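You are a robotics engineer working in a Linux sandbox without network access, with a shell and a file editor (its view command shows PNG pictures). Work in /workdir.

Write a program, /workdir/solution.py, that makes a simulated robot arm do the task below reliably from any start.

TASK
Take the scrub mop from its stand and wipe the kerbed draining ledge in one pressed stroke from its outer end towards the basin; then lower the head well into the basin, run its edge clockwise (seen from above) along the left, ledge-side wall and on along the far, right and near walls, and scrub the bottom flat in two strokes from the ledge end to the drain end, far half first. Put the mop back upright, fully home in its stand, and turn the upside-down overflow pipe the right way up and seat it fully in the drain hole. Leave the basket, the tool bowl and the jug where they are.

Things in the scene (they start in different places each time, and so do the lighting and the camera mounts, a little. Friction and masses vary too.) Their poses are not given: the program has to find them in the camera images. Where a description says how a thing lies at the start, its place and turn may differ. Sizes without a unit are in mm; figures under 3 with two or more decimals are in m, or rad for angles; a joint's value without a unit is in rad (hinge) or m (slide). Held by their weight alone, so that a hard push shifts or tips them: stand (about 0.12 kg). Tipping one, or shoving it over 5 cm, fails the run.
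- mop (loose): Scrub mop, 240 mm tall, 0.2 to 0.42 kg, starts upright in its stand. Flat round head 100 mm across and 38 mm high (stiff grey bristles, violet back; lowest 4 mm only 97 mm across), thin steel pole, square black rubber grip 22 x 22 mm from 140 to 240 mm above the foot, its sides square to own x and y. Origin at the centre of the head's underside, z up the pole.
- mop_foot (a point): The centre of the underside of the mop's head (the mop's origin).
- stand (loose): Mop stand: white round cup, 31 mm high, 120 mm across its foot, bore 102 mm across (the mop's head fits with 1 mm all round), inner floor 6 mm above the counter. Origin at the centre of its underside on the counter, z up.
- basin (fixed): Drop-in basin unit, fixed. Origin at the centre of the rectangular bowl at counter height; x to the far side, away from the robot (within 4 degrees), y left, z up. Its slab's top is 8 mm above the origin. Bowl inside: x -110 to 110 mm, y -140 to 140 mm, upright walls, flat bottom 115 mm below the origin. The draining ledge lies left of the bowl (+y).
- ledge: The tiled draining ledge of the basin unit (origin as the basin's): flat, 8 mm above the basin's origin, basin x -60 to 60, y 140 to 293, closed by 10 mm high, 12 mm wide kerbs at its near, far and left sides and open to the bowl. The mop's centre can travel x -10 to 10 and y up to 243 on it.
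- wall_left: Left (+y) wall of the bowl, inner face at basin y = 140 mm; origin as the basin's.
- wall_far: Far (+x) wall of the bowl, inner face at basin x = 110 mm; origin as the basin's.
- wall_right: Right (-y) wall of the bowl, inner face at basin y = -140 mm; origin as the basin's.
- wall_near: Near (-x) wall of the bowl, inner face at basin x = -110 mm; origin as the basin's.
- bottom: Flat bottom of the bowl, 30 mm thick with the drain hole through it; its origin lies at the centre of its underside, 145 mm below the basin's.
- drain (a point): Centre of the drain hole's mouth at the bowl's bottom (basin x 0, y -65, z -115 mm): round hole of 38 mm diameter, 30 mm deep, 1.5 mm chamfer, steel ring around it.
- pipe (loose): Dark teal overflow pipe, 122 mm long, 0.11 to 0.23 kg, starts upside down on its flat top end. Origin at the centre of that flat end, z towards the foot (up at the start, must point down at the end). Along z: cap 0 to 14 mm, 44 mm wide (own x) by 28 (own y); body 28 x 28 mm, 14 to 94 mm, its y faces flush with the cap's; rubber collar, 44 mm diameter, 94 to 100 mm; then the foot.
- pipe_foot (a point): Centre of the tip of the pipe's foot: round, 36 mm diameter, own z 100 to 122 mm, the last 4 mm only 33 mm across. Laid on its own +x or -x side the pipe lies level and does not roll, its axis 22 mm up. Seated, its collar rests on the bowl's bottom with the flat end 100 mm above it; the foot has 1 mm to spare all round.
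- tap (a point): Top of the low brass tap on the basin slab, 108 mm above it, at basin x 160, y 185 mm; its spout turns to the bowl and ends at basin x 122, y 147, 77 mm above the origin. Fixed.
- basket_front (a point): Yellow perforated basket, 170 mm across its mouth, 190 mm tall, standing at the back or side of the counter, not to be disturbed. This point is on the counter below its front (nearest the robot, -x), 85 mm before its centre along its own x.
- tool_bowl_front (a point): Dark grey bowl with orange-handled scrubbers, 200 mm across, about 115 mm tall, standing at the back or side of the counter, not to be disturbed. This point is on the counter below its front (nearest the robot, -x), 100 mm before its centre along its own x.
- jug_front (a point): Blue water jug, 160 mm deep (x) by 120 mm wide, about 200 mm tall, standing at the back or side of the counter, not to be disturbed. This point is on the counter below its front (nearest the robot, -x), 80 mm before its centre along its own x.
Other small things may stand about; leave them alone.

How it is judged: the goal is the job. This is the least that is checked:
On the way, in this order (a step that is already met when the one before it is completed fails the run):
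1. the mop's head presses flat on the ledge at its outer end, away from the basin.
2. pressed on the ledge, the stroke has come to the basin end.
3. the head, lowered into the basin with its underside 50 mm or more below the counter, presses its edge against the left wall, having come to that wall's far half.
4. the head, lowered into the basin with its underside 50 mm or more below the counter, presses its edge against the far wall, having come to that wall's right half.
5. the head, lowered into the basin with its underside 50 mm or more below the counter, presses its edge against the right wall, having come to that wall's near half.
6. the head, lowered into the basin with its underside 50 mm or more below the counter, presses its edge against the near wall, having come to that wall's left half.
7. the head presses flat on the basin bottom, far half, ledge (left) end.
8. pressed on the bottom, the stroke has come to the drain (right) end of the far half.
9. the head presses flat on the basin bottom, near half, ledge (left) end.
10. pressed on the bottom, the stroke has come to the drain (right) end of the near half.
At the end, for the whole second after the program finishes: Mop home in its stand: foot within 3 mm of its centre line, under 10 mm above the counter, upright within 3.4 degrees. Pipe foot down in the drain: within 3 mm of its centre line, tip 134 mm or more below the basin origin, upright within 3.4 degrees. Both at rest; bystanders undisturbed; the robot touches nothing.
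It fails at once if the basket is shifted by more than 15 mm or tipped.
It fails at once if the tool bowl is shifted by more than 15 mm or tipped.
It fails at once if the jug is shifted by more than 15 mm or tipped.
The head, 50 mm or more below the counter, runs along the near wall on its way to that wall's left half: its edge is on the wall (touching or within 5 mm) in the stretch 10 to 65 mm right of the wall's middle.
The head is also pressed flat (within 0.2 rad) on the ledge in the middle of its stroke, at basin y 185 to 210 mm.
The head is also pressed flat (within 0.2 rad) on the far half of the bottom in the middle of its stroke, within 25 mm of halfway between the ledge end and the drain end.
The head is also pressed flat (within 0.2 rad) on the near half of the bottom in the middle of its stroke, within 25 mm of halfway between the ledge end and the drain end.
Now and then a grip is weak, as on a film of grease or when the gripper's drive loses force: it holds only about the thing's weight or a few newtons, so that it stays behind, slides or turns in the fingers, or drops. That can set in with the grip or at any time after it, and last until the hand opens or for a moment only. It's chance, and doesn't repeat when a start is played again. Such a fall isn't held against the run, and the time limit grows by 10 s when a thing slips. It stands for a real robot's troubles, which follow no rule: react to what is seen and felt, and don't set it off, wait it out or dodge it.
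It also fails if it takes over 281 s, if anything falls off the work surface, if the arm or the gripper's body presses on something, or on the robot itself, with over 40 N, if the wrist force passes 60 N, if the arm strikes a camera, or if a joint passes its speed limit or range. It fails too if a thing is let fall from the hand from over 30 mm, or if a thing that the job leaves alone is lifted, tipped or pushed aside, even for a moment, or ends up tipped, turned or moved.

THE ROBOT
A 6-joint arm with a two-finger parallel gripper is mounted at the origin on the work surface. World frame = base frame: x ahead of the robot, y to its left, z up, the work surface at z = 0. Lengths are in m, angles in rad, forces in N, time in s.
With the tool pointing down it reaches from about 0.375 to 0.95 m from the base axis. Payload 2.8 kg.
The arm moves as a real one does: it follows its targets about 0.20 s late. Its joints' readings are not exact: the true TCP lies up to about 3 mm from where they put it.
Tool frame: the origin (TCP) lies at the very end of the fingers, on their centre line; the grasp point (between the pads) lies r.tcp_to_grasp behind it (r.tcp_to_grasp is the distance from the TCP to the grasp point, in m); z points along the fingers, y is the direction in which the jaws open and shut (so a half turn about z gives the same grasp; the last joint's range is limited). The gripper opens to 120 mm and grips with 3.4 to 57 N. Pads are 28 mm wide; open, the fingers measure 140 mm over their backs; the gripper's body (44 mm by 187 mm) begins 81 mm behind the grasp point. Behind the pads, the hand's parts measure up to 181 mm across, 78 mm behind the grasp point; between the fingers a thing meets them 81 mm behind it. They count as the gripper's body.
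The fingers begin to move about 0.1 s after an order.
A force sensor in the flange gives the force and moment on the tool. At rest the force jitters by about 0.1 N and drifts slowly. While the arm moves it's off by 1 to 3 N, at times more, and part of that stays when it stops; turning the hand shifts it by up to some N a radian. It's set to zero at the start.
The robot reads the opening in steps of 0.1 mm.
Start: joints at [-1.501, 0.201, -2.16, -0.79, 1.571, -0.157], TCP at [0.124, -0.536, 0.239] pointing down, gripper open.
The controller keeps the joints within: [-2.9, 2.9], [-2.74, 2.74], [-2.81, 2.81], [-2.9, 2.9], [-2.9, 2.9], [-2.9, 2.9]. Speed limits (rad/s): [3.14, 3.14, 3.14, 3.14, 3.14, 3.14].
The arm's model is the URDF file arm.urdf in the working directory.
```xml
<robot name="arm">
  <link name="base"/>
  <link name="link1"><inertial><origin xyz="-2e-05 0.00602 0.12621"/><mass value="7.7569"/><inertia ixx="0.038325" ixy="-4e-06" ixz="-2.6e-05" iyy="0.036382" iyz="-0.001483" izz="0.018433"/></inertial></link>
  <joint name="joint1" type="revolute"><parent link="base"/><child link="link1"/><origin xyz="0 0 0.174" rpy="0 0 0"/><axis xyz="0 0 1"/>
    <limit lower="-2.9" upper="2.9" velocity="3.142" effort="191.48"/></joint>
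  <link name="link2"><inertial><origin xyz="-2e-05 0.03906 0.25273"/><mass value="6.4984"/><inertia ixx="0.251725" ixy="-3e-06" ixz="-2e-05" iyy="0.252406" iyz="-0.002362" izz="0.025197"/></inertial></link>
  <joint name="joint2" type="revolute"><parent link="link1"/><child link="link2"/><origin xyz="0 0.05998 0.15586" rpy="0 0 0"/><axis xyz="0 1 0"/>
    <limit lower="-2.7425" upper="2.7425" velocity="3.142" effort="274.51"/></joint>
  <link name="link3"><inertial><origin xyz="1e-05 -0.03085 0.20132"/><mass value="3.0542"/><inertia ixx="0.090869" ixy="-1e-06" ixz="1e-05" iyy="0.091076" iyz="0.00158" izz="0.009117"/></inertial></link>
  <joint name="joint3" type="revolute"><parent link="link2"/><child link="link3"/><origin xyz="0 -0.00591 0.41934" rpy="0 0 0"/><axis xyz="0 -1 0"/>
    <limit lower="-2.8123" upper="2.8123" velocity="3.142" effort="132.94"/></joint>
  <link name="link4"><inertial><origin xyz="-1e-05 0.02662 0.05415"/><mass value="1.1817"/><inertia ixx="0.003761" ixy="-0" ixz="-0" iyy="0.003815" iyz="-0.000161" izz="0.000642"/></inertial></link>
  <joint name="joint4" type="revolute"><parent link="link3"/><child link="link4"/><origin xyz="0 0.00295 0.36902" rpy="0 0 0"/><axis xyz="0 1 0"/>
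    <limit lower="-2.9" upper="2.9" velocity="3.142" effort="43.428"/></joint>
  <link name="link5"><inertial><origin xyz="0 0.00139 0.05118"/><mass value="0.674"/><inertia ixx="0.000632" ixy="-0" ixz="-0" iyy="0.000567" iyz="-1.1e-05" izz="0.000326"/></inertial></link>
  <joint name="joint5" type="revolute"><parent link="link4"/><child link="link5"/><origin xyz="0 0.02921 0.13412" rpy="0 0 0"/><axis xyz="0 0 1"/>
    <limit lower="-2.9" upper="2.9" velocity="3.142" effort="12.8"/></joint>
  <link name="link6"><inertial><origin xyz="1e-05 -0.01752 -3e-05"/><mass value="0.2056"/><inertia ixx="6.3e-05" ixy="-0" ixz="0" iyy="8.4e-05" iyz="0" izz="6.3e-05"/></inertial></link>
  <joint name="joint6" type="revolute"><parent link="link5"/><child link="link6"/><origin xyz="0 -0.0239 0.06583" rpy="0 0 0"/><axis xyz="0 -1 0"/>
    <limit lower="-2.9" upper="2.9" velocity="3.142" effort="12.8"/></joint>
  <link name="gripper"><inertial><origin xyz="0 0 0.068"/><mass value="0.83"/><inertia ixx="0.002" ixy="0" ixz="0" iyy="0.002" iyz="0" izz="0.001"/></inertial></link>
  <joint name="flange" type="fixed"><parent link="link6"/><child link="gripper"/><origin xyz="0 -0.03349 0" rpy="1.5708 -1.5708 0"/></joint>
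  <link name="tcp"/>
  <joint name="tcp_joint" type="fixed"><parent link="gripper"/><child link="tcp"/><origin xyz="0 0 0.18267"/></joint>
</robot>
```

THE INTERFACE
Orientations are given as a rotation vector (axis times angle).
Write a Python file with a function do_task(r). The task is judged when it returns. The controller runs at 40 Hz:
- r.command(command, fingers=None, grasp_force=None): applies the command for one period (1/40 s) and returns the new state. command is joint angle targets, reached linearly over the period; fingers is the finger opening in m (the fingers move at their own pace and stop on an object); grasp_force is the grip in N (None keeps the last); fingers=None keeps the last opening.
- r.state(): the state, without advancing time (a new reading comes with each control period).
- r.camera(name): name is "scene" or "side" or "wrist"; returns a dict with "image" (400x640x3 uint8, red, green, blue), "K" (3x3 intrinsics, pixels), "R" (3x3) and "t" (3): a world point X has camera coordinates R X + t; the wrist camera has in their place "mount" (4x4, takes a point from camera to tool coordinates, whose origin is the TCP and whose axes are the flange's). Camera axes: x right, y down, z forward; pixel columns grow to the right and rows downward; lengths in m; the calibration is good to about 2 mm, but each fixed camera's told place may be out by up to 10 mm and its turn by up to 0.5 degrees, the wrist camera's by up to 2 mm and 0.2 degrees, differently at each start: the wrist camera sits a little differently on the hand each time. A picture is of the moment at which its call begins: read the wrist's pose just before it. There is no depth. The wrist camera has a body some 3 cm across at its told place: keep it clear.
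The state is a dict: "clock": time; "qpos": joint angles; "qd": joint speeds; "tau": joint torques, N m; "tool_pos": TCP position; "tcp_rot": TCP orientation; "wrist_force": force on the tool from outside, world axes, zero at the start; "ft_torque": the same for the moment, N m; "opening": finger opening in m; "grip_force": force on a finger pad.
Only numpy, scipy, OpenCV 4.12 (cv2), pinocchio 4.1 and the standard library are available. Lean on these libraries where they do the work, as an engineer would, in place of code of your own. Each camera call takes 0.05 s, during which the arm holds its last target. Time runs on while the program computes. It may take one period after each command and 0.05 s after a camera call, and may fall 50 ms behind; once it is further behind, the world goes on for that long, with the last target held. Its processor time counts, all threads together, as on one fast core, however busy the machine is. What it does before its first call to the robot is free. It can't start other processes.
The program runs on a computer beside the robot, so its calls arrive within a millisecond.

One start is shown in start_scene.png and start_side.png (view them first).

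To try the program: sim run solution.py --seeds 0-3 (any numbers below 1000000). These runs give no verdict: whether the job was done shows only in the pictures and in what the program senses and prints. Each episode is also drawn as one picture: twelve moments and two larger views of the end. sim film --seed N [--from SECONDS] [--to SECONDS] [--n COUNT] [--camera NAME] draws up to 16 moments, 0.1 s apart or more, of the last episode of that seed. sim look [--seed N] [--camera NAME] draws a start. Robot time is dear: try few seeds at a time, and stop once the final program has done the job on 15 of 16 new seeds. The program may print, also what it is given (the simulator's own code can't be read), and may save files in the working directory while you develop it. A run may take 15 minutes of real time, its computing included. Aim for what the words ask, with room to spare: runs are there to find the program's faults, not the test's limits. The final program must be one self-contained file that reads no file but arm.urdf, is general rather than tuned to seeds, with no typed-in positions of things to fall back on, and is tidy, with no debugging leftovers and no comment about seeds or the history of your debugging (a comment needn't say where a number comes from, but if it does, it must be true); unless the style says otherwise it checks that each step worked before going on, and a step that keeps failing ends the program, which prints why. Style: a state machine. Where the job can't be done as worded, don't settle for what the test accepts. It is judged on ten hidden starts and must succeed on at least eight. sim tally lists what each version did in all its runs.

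```bash
cd /workdir; ls -la; sim --help; cat arm.urdf | head -5; nproc; python3 -c "import matplotlib; print('mpl')"
```

View /workdir/start_scene.png

View /workdir/start_side.png

```text
total 748
drwxr-xr-x  3 agent agent   4096 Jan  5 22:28 .
drwxr-xr-x 23 root  root    4096 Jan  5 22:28 ..
-rw-r--r--  1 agent agent   3051 Jan  1  1970 arm.urdf
drwxr-xr-x  2 agent agent   4096 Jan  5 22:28 pics
-rw-r--r--  1 agent agent 354944 Jan  1  1970 start_scene.png
-rw-r--r--  1 agent agent 393187 Jan  1  1970 start_side.png
usage: sim [-h] {run,look,film,tally} ...

positional arguments:
  {run,look,film,tally}

options:
  -h, --help            show this help message and exit
<robot name="arm">
  <link name="base"/>
  <link name="link1"><inertial><origin xyz="-2e-05 0.00602 0.12621"/><mass value="7.7569"/><inertia ixx="0.038325" ixy="-4e-06" ixz="-2.6e-05" iyy="0.036382" iyz="-0.001483" izz="0.018433"/></inertial></link>
  <joint name="joint1" type="revolute"><parent link="base"/><child link="link1"/><origin xyz="0 0 0.174" rpy="0 0 0"/><axis xyz="0 0 1"/>
    <limit lower="-2.9" upper="2.9" velocity="3.142" effort="191.48"/></joint>
4
Traceback (most recent call last):
  File "<string>", line 1, in <module>
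    import matplotlib; print('mpl')
    ^^^^^^^^^^^^^^^^^
ModuleNotFoundError: No module named 'matplotlib'
```

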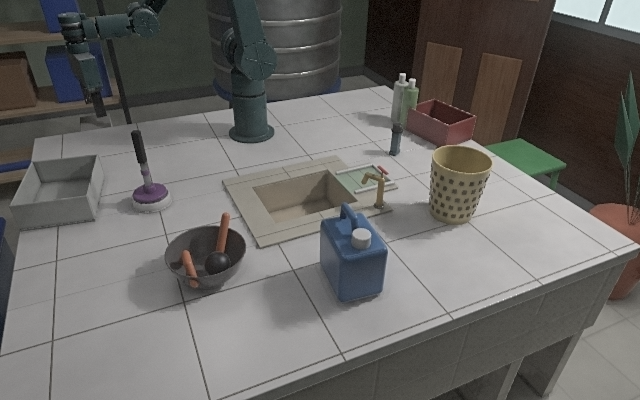

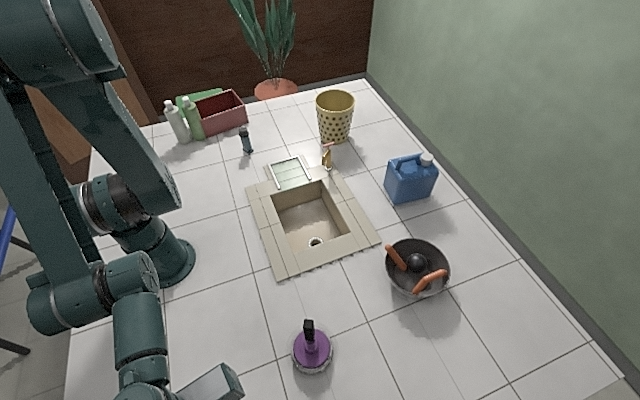

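```bash
cd /workdir; for c in run look film tally; do sim $c --help; done; ls pics; sim tally; for s in 0 1 2 3 4 5; do sim look --seed $s; done; python3 -c "import cv2,scipy,pinocchio;print(scipy.__version__)"; pip list 2>/dev/null
```

```text
usage: sim run [-h] [--seeds SEEDS] [--film] program

positional arguments:
  program

options:
  -h, --help     show this help message and exit
  --seeds SEEDS
  --film
usage: sim look [-h] [--seed SEED] [--camera CAMERA]

options:
  -h, --help       show this help message and exit
  --seed SEED
  --camera CAMERA
usage: sim film [-h] [--seed SEED] [--from START] [--to STOP] [--n N]
                [--camera CAMERA]

options:
  -h, --help       show this help message and exit
  --seed SEED
  --from START
  --to STOP
  --n N
  --camera CAMERA
usage: sim tally [-h] [program]

positional arguments:
  program

options:
  -h, --help  show this help message and exit
no runs yet
picture: /workdir/pics/look_1.png
picture: /workdir/pics/look_2.png
picture: /workdir/pics/look_3.png
picture: /workdir/pics/look_4.png
picture: /workdir/pics/look_5.png
picture: /workdir/pics/look_6.png
1.16.1
```

```bash
cd /workdir; for s in 0 1 2 3 4 5; do sim look --seed $s --camera side; done; sim look --seed 0 --camera wrist; python3 -c "
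import cv2,numpy as np
I=[cv2.imread(f'pics/look_{i}.png') for i in range(1,14)]
print([i.shape for i in I])
cv2.imwrite('m1.png',np.vstack([np.hstack(I[i:i+2]) for i in (0,2,4)]))
cv2.imwrite('m2.png',np.vstack([np.hstack(I[i:i+2]) for i in (6,8,10)]))"
```

View /workdir/m1.png

View /workdir/m2.png

View /workdir/pics/look_13.png

```text
picture: /workdir/pics/look_7.png
picture: /workdir/pics/look_8.png
picture: /workdir/pics/look_9.png
picture: /workdir/pics/look_10.png
picture: /workdir/pics/look_11.png
picture: /workdir/pics/look_12.png
picture: /workdir/pics/look_13.png
[(400, 640, 3), (400, 640, 3), (400, 640, 3), (400, 640, 3), (400, 640, 3), (400, 640, 3), (400, 640, 3), (400, 640, 3), (400, 640, 3), (400, 640, 3), (400, 640, 3), (400, 640, 3), (400, 640, 3)]
```

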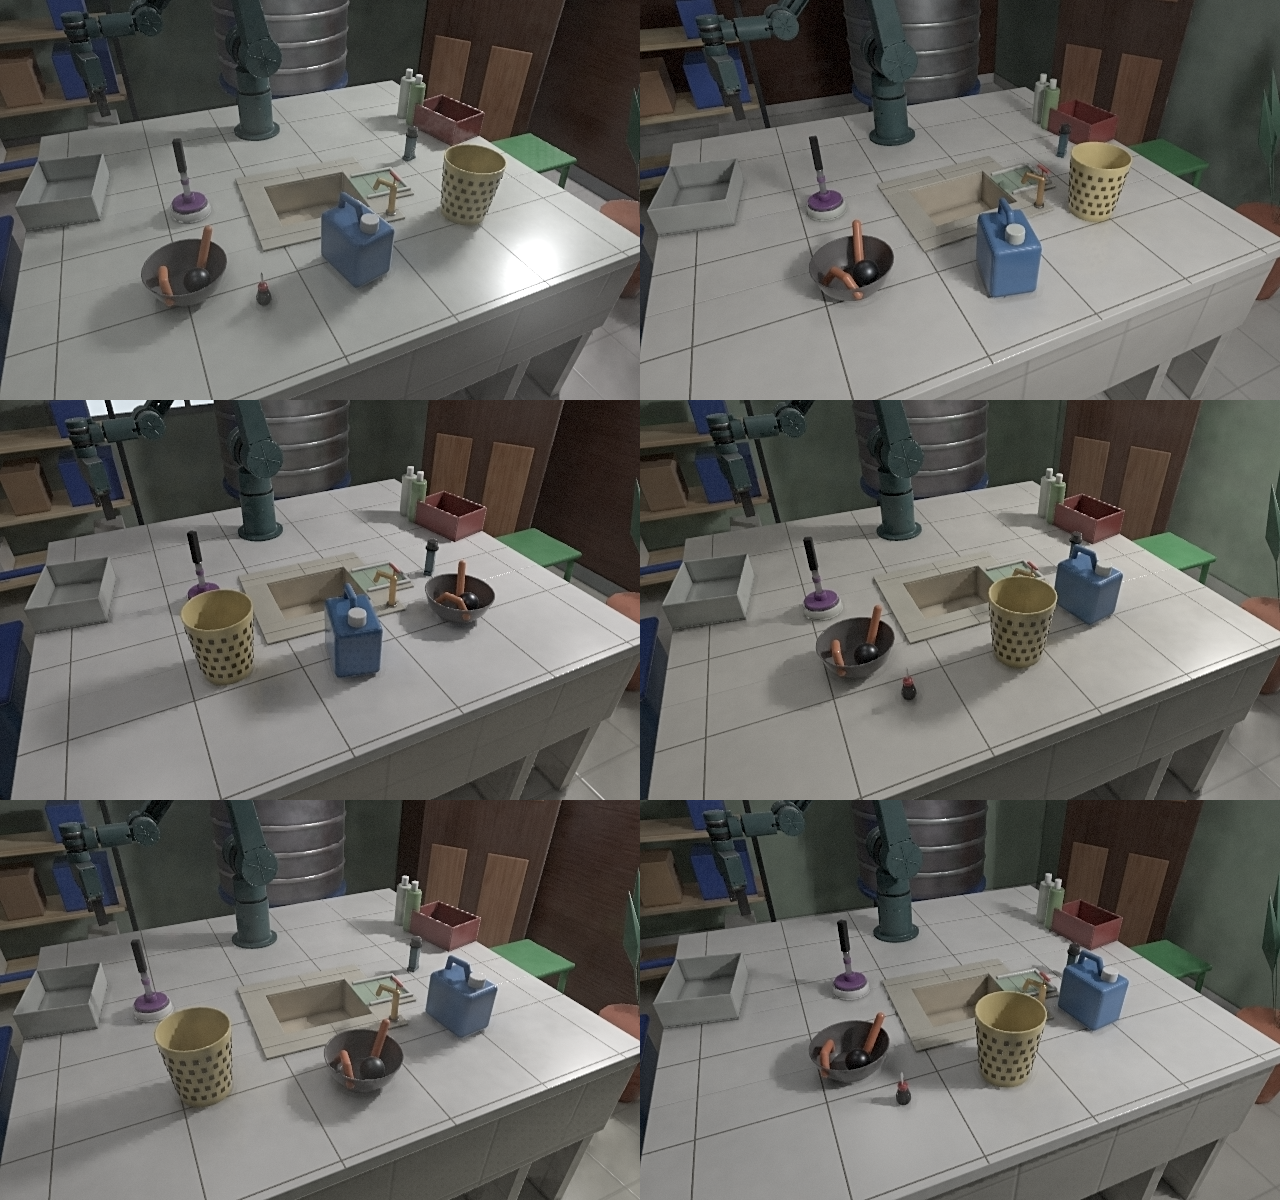

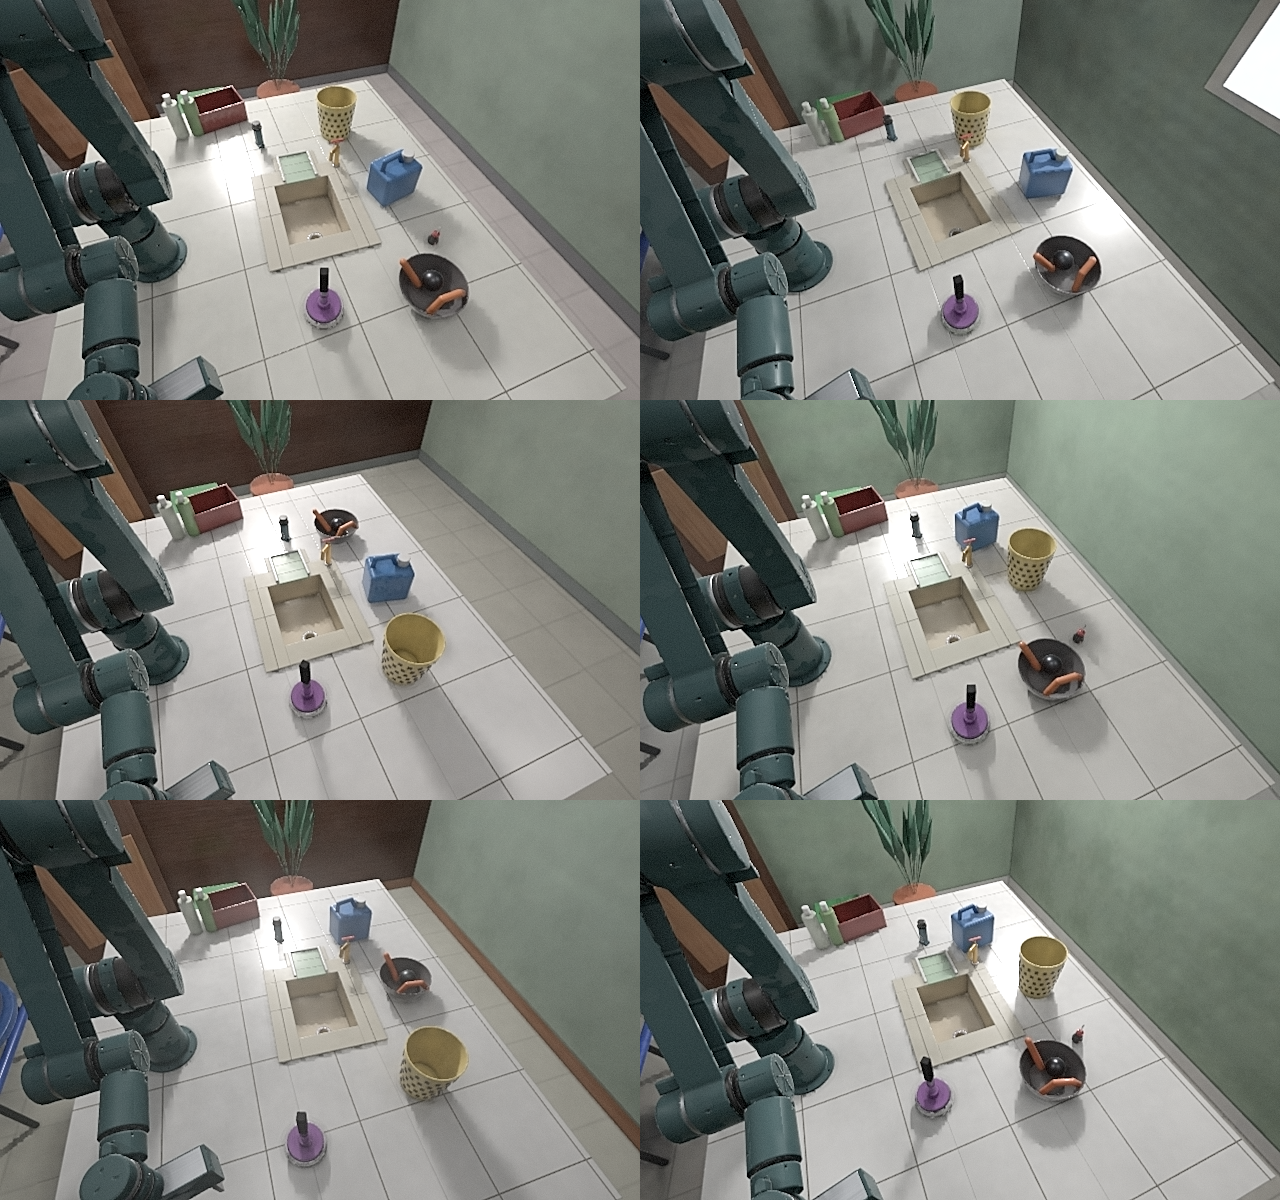

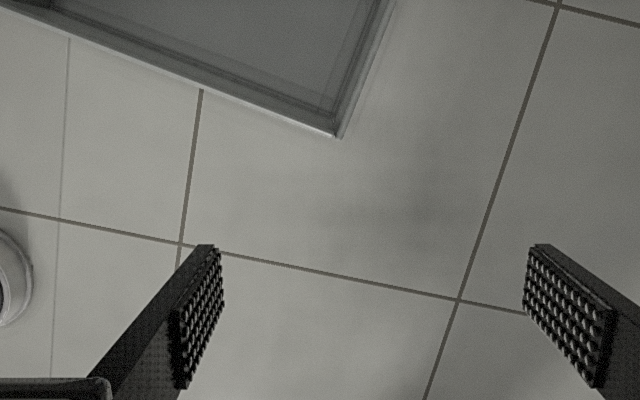

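```bash
cd /workdir; mkdir -p d; cat > p0.py <<'E'
import numpy as np, pickle, time
def do_task(r):
    np.set_printoptions(precision=4,suppress=True)
    s=r.state(); print(s, r.tcp_to_grasp)
    D={n:r.camera(n) for n in ("scene","side","wrist")}
    for n in D: print(n,{k:v for k,v in D[n].items() if k!='image'})
    pickle.dump((s,D),open('d/start0.pkl','wb'))
E
time sim run p0.py --seeds 0; ls d
```

```text
seed 0: ran (1.45 s)
  peaks (forces smoothed over 0.04 s; joint_speed as a share of its limit): {'wrist_N': 0.26, 'joint_speed': 0.0}
  printed:
    {'clock': 0.0, 'qpos': array([-1.5014,  0.201 , -2.167 , -0.7857,  1.5708, -0.1574]), 'qd': array([ 0.0002, -0.    , -0.0015, -0.0001, -0.002 , -0.0002]), 'tau': array([  0.01  , -41.393 ,  15.2091,  -3.8157,  -0.0045,   0.0045]), 'tool_pos': array([ 0.1234, -0.5315,  0.2345]), 'tcp_rot': array([-2.4519,  1.9506,  0.0121]), 'wrist_force': array([0., 0., 0.]), 'ft_torque': array([-0.0001, -0.0013,  0.0008]), 'grip_force': 0.0, 'opening': 0.12006} 0.0115
    scene {'K': array([[447.2696,   0.    , 319.4272],
           [  0.    , 447.2696, 201.7083],
           [  0.    ,   0.    ,   1.    ]]), 'R': array([[ 0.4013,  0.9159,  0.006 ],
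           [ 0.5265, -0.2253, -0.8198],
           [-0.7495,  0.3321, -0.5726]]), 't': array([-0.2579, -0.2724,  1.8208])}
    side {'K': array([[308.9864,   0.    , 324.2064],
           [  0.    , 308.9864, 202.8903],
           [  0.    ,   0.    ,   1.    ]]), 'R': array([[ 0.9409, -0.3386,  0.0012],
           [-0.2616, -0.7291, -0.6325],
           [ 0.215 ,  0.5948, -0.7746]]), 't': array([-0.5439,  0.1775,  1.0187])}
    wrist {'K': array([[439.2523,   0.    , 326.4565],
           [  0.    , 439.2523, 200.2991],
           [  0.    ,   0.    ,   1.    ]]), 'mount': array([[ 0.0007, -0.963 , -0.2696,  0.0763],
           [ 1.    ,  0.0005,  0.0007, -0.0175],
           [-0.0005, -0.2696,  0.963 , -0.1628],
           [ 0.    ,  0.    ,  0.    ,  1.    ]])}
1 run
start0.pkl

real	0m1.188s
user	0m0.027s
sys	0m0.004s
```

```bash
cd /workdir; cat > p0.py <<'E'
import numpy as np, pickle, time
def do_task(r):
    D={n:r.camera(n) for n in ("scene","side","wrist")}
    tag='%.3f'%D['side']['K'][0,0]
    print(tag)
    pickle.dump(D,open(f'd/s_{tag}.pkl','wb'))
E
sim run p0.py --seeds 0-7 | grep -v peaks | tr '\n' ' '; cat > o.py <<'E'
import cv2,numpy as np,pickle,glob
out=[]
for f in sorted(glob.glob('d/s_*'))[:8]:
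    D=pickle.load(open(f,'rb')); c=D['side']
    A=np.array([[0,-.003,1.2],[-.003,0,.9],[0,0,0.0],[0,0,1]])
    H=c['K']@np.c_[c['R'],c['t']]@A
    im=cv2.warpPerspective(c['image'][...,::-1],H,(600,400),flags=cv2.WARP_INVERSE_MAP|1)
    for i in range(0,19):
      for j in range(13): cv2.circle(im,(int(i*100/3),int(j*100/3)),2 if i==9 or j==7 else 1,(0,0,255),-1)
    cv2.putText(im,f,(5,20),0,.6,(0,255,255));out.append(im)
cv2.imwrite('m1.png',np.vstack([np.hstack(out[i:i+2]) for i in (0,2,4,6)]))
E
python3 o.py
```

View /workdir/m1.png

```text
seed 0: ran (1.45 s)   printed:     308.986 seed 1: ran (1.45 s)   printed:     308.986 seed 2: ran (1.45 s)   printed:     308.986 seed 3: ran (1.45 s)   printed:     308.986 seed 4: ran (1.45 s)   printed:     308.986 seed 5: ran (1.45 s)   printed:     308.986 seed 6: ran (1.45 s)   printed:     308.986 seed 7: ran (1.45 s)   printed:     308.986 8 run 
Traceback (most recent call last):
  File "/workdir/o.py", line 11, in <module>
    cv2.imwrite('m1.png',np.vstack([np.hstack(out[i:i+2]) for i in (0,2,4,6)]))
                                    ~~~~~~~~~^^^^^^^^^^^^
ValueError: need at least one array to concatenate
```

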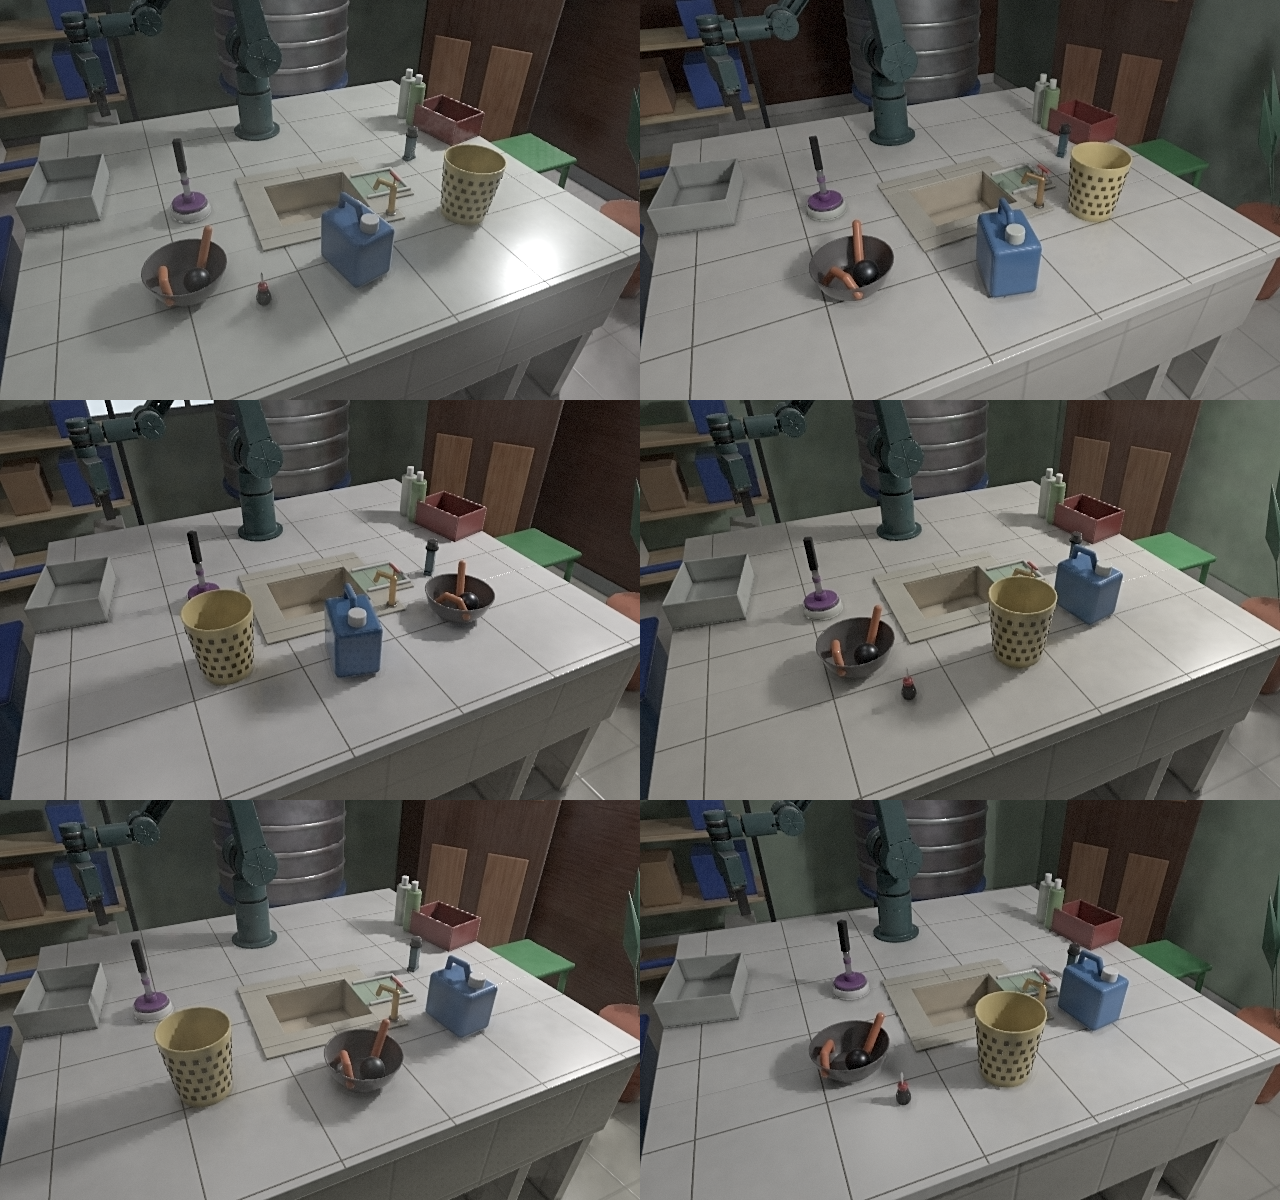

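```bash
cd /workdir; rm d/s_*; sed -i "s/tag=.*/tag='%05d'%(abs(D['side']['t'][0])*1e5)/" p0.py; sim run p0.py --seeds 0-7 | grep -v peaks | tr '\n' ' '; python3 o.py
```

View /workdir/m1.png

```text
seed 0: ran (1.45 s)   printed:     54387 seed 1: ran (1.45 s)   printed:     53425 seed 2: ran (1.45 s)   printed:     55619 seed 3: ran (1.45 s)   printed:     53405 seed 4: ran (1.45 s)   printed:     53098 seed 5: ran (1.45 s)   printed:     52400 seed 6: ran (1.45 s)   printed:     54377 seed 7: ran (1.45 s)   printed:     51461 8 run
```

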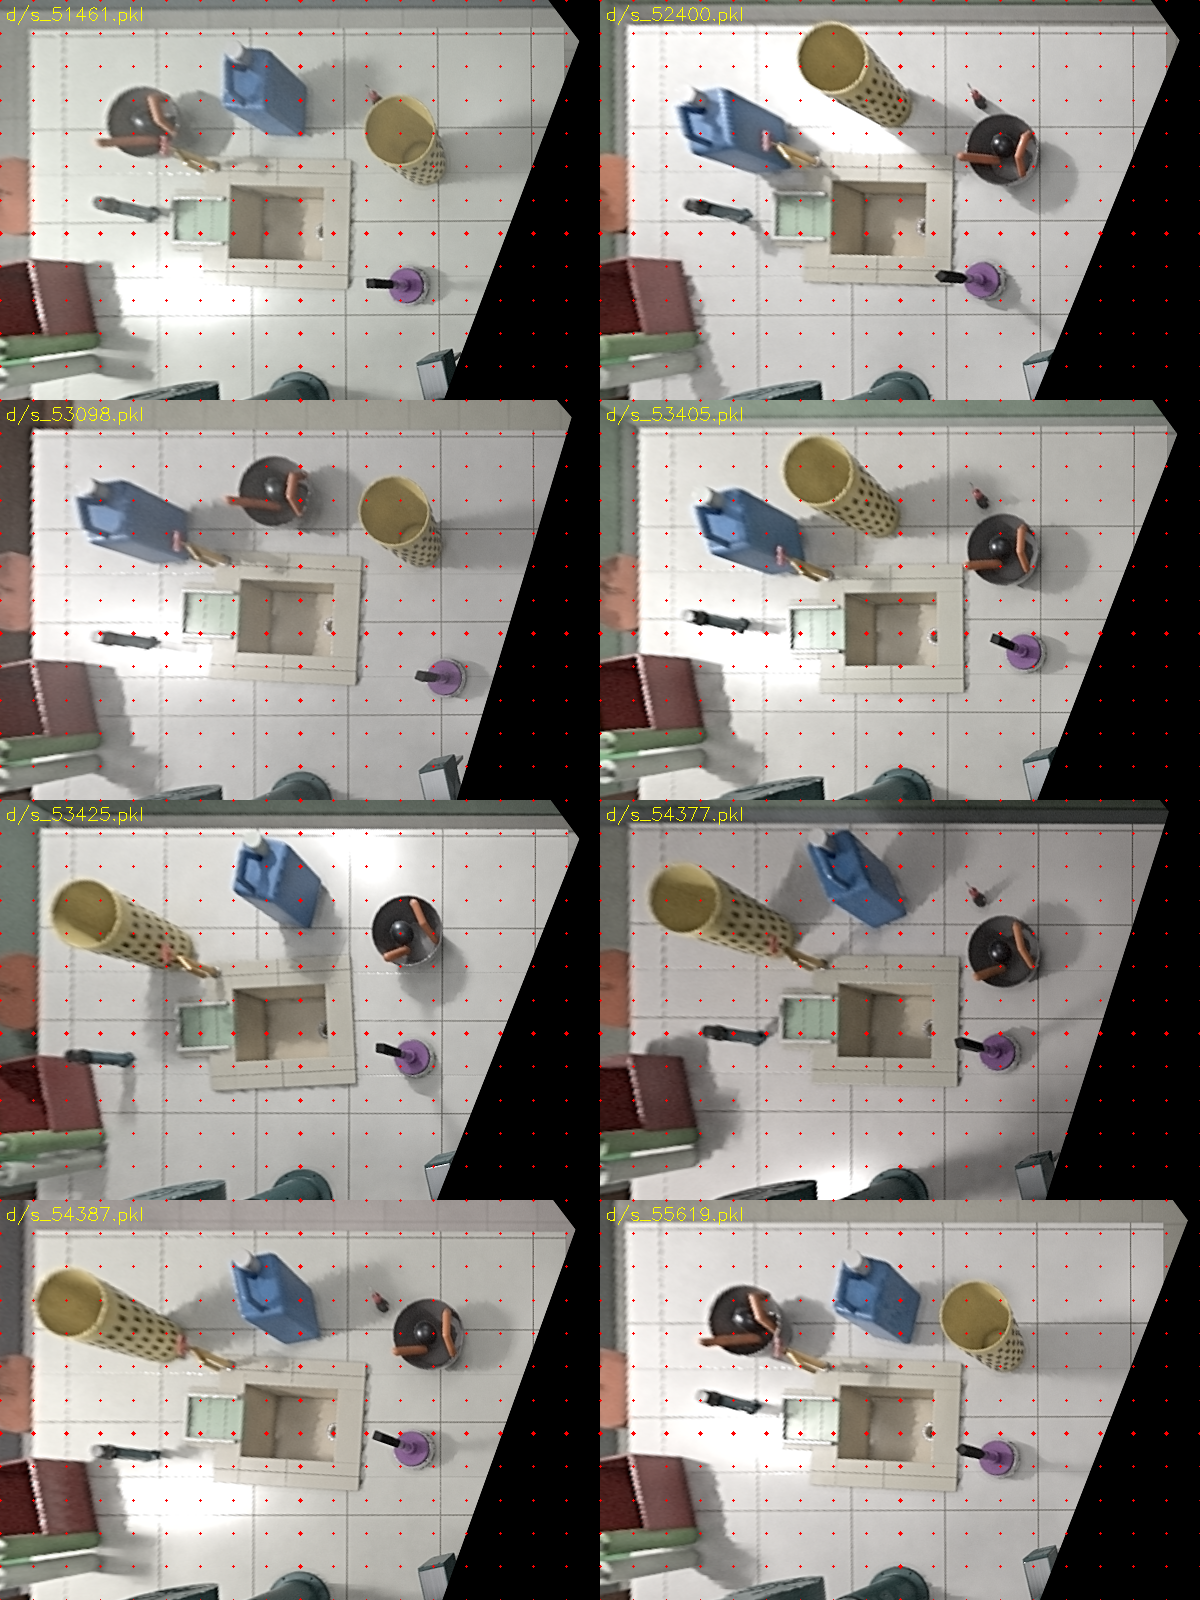

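```bash
cd /workdir; mkdir -p src; cat > src/a_base.py <<'E'
import cv2
import numpy as np
import pinocchio as pin
from scipy import ndimage
from scipy.spatial.transform import Rotation

cv2.setNumThreads(1)

DT = 1 / 40
X, Y, Z = np.eye(3)


# ---------------------------------------------------------------- geometry

def rot(vector):
    return pin.exp3(np.asarray(vector, float))


def pose(position=(0, 0, 0), rotation=np.eye(3)):
    T = np.eye(4)
    T[:3, :3], T[:3, 3] = rotation, position
    return T


def inv(T):
    return pose(-T[:3, :3].T @ T[:3, 3], T[:3, :3].T)


def apply(T, points):
    return np.asarray(points, float) @ T[:3, :3].T + T[:3, 3]


def shifted(T, offset):
    return pose(T[:3, 3] + offset, T[:3, :3])


def at_height(T, z):
    return shifted(T, (z - T[2, 3]) * Z)


def unit(v):
    return v / (np.linalg.norm(v, axis=-1, keepdims=True) + 1e-12)


def heading(v):
    return np.arctan2(v[1], v[0])


def wrap(angle, period=2 * np.pi):
    return (angle + period / 2) % period - period / 2


def angle_between(a, b):
    return np.arccos(np.clip(unit(a) @ unit(b), -1, 1))


def hand_down(yaw, tilt=0.0):
    """Tool orientation with the camera side towards yaw and the fingers swung by tilt towards that side."""
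    return rot(yaw * Z) @ np.diag([1.0, -1.0, -1.0]) @ rot(tilt * Y)


class View:
    """A picture with the pose of the camera that took it."""

    def __init__(self, image, K, camera):
        self.image, self.K, self.camera = image, K, camera
        self.eye = camera[:3, 3]
        self.to_camera = inv(camera)

    def project(self, points):
        p = apply(self.to_camera, points) @ self.K.T
        return p[..., :2] / np.maximum(p[..., 2:], 1e-3)

    def on_plane(self, pixels, z):
        """Where the rays through the pixels meet the level plane at height z."""
        pixels = np.asarray(pixels, float)
        rays = np.concatenate([pixels, np.ones_like(pixels[..., :1])], -1)
        rays = rays @ (self.camera[:3, :3] @ np.linalg.inv(self.K)).T
        return self.eye + rays * (z - self.eye[2]) / rays[..., 2:]

    def contains(self, pixels, margin=0):
        size = np.array(self.image.shape[1::-1])
        return np.all((pixels >= margin) & (pixels <= size - 1 - margin), axis=-1)


def sample(image, pixels):
    """Bilinear samples of an image at a two-dimensional array of pixels."""
    return cv2.remap(image, pixels.astype(np.float32), None, cv2.INTER_LINEAR, borderMode=cv2.BORDER_REPLICATE)


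def violet(image):
    """Mask of the pixels that have the colour of the mop's back."""
    hsv = cv2.cvtColor(cv2.blur(image, (3, 3)), cv2.COLOR_RGB2HSV)
    return cv2.inRange(hsv, (128, 60, 30), (158, 255, 255))


def spot_mop(view, z):
    count, _, stats, centres = cv2.connectedComponentsWithStats(violet(view.image))
    if count < 2:
        return None
    best = 1 + np.argmax(stats[1:, cv2.CC_STAT_AREA])
    return view.on_plane(centres[best], z) if stats[best, cv2.CC_STAT_AREA] > 60 else None


def counter_grid(step, z):
    x, y = np.meshgrid(np.arange(0.15, 0.95, step), np.arange(-0.75, 0.75, step), indexing="ij")
    return np.dstack([x, y, np.full_like(x, z)])


def spot_basin(view):
    """Rough basin pose: the bowl-sized rectangle that is darker and browner inside than outside on all sides."""
    step, best = 0.004, (0, None)
    rgb = np.log(view.image.astype(np.float32) + 10)
    shade = 2 * (rgb[..., 0] - rgb[..., 2]) - rgb[..., 1]
    nx, ny = round(0.11 / step), round(0.14 / step)
    for yaw in np.radians([-3, 0, 3]):
        grid = counter_grid(step, 0.008) @ rot(yaw * Z).T
        top = sample(shade, view.project(grid))
        sides = []
        for axis, across, along in ((0, nx, ny), (1, ny, nx)):
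            rise = np.clip(np.roll(top, -2, axis) - np.roll(top, 2, axis), -0.15, 0.15)
            rise = ndimage.uniform_filter1d(rise, 2 * along, 1 - axis)
            sides += [np.roll(rise, across, axis), -np.roll(rise, -across, axis)]
        score = np.mean(sides, 0) / 0.15
        i = np.unravel_index(score.argmax(), score.shape)
        if score[i] > best[0]:
            best = score[i], pose(grid[i] * [1, 1, 0], rot(yaw * Z))
    return best


def spot_pipe(views):
    """Places, likeliest first, where the views show a dark pipe-sized column with lighter flanks."""
    grid = counter_grid(0.006, 0.0)
    score = 0
    for view in views:
        red = np.log(cv2.blur(view.image[..., 0], (2, 2)).astype(np.float32) + 10)
        across = 0.036 * unit(np.cross(grid - view.eye, Z))
        levels = []
        for z in (0.015, 0.04, 0.065, 0.09):
            left, middle, right = (sample(red, view.project(grid + z * Z + k * across)) for k in (-1, 0, 1))
            levels.append(np.clip(np.minimum(left, right) - middle, 0, 0.7))
        score = score + ndimage.maximum_filter(np.mean(levels, 0), 3)
    score = ndimage.gaussian_filter(score, 1) / (0.7 * len(views))
    peaks = (score == ndimage.maximum_filter(score, 15)) & (score > 0.3)
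    order = np.argsort(-score[peaks])
    return grid[peaks][order], score[peaks][order]
E
cat > t1.py <<'E'
exec(open('src/a_base.py').read())
import glob,pickle,time
np.set_printoptions(precision=3,suppress=True,linewidth=200)
for f in sorted(glob.glob('d/s_*')):
    D=pickle.load(open(f,'rb')); V=[View(D[n]['image'],D[n]['K'],inv(pose(D[n]['t'],D[n]['R']))) for n in('side','scene')]
    t=time.time();s,B=spot_basin(V[0]);p,sc=spot_pipe(V)
    print(f,spot_mop(V[0],.044),round(s,2),B[:2,3],np.c_[p[:4,:2],sc[:4]].ravel(),time.time()-t)
E
python3 t1.py
```

```text
d/s_51461.pkl [ 0.342 -0.338  0.044] 0.93 [0.53  0.066] [ 0.552  0.444  0.964  0.342 -0.33   0.564  0.15  -0.312  0.474  0.888 -0.252  0.467] 0.04445981979370117
d/s_52400.pkl [ 0.358 -0.268  0.044] 0.96 [0.546 0.062] [ 0.558  0.444  0.776  0.684 -0.246  0.71   0.882 -0.264  0.655  0.372 -0.168  0.582] 0.04240083694458008
d/s_53098.pkl [ 0.366 -0.448  0.044] 0.92 [0.549 0.041] [ 0.468  0.444  0.996  0.372 -0.432  0.581  0.18  -0.444  0.463  0.924  0.     0.422] 0.039365291595458984
d/s_53405.pkl [ 0.438 -0.387  0.044] 0.89 [0.514 0.022] [ 0.522  0.474  0.9    0.72  -0.258  0.633  0.744 -0.336  0.626  0.726 -0.414  0.618] 0.04021096229553223
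d/s_53425.pkl [ 0.423 -0.354  0.044] 0.98 [0.532 0.054] [ 0.414  0.528  0.917  0.828 -0.414  0.755  0.75  -0.342  0.644  0.894  0.09   0.637] 0.03802895545959473
d/s_54377.pkl [ 0.437 -0.312  0.044] 0.97 [0.537 0.042] [ 0.486  0.402  1.     0.888 -0.258  0.682  0.444 -0.312  0.605  0.768 -0.414  0.593] 0.039012908935546875
d/s_54387.pkl [ 0.448 -0.354  0.044] 0.94 [0.532 0.026] [ 0.438  0.438  0.989  0.876 -0.258  0.567  0.804 -0.486  0.561  0.264 -0.33   0.524] 0.03738522529602051
d/s_55619.pkl [ 0.422 -0.307  0.044] 0.9 [0.529 0.042] [ 0.576  0.426  1.     0.276 -0.288  0.575  0.438 -0.258  0.554  0.42  -0.306  0.553] 0.03862643241882324
```

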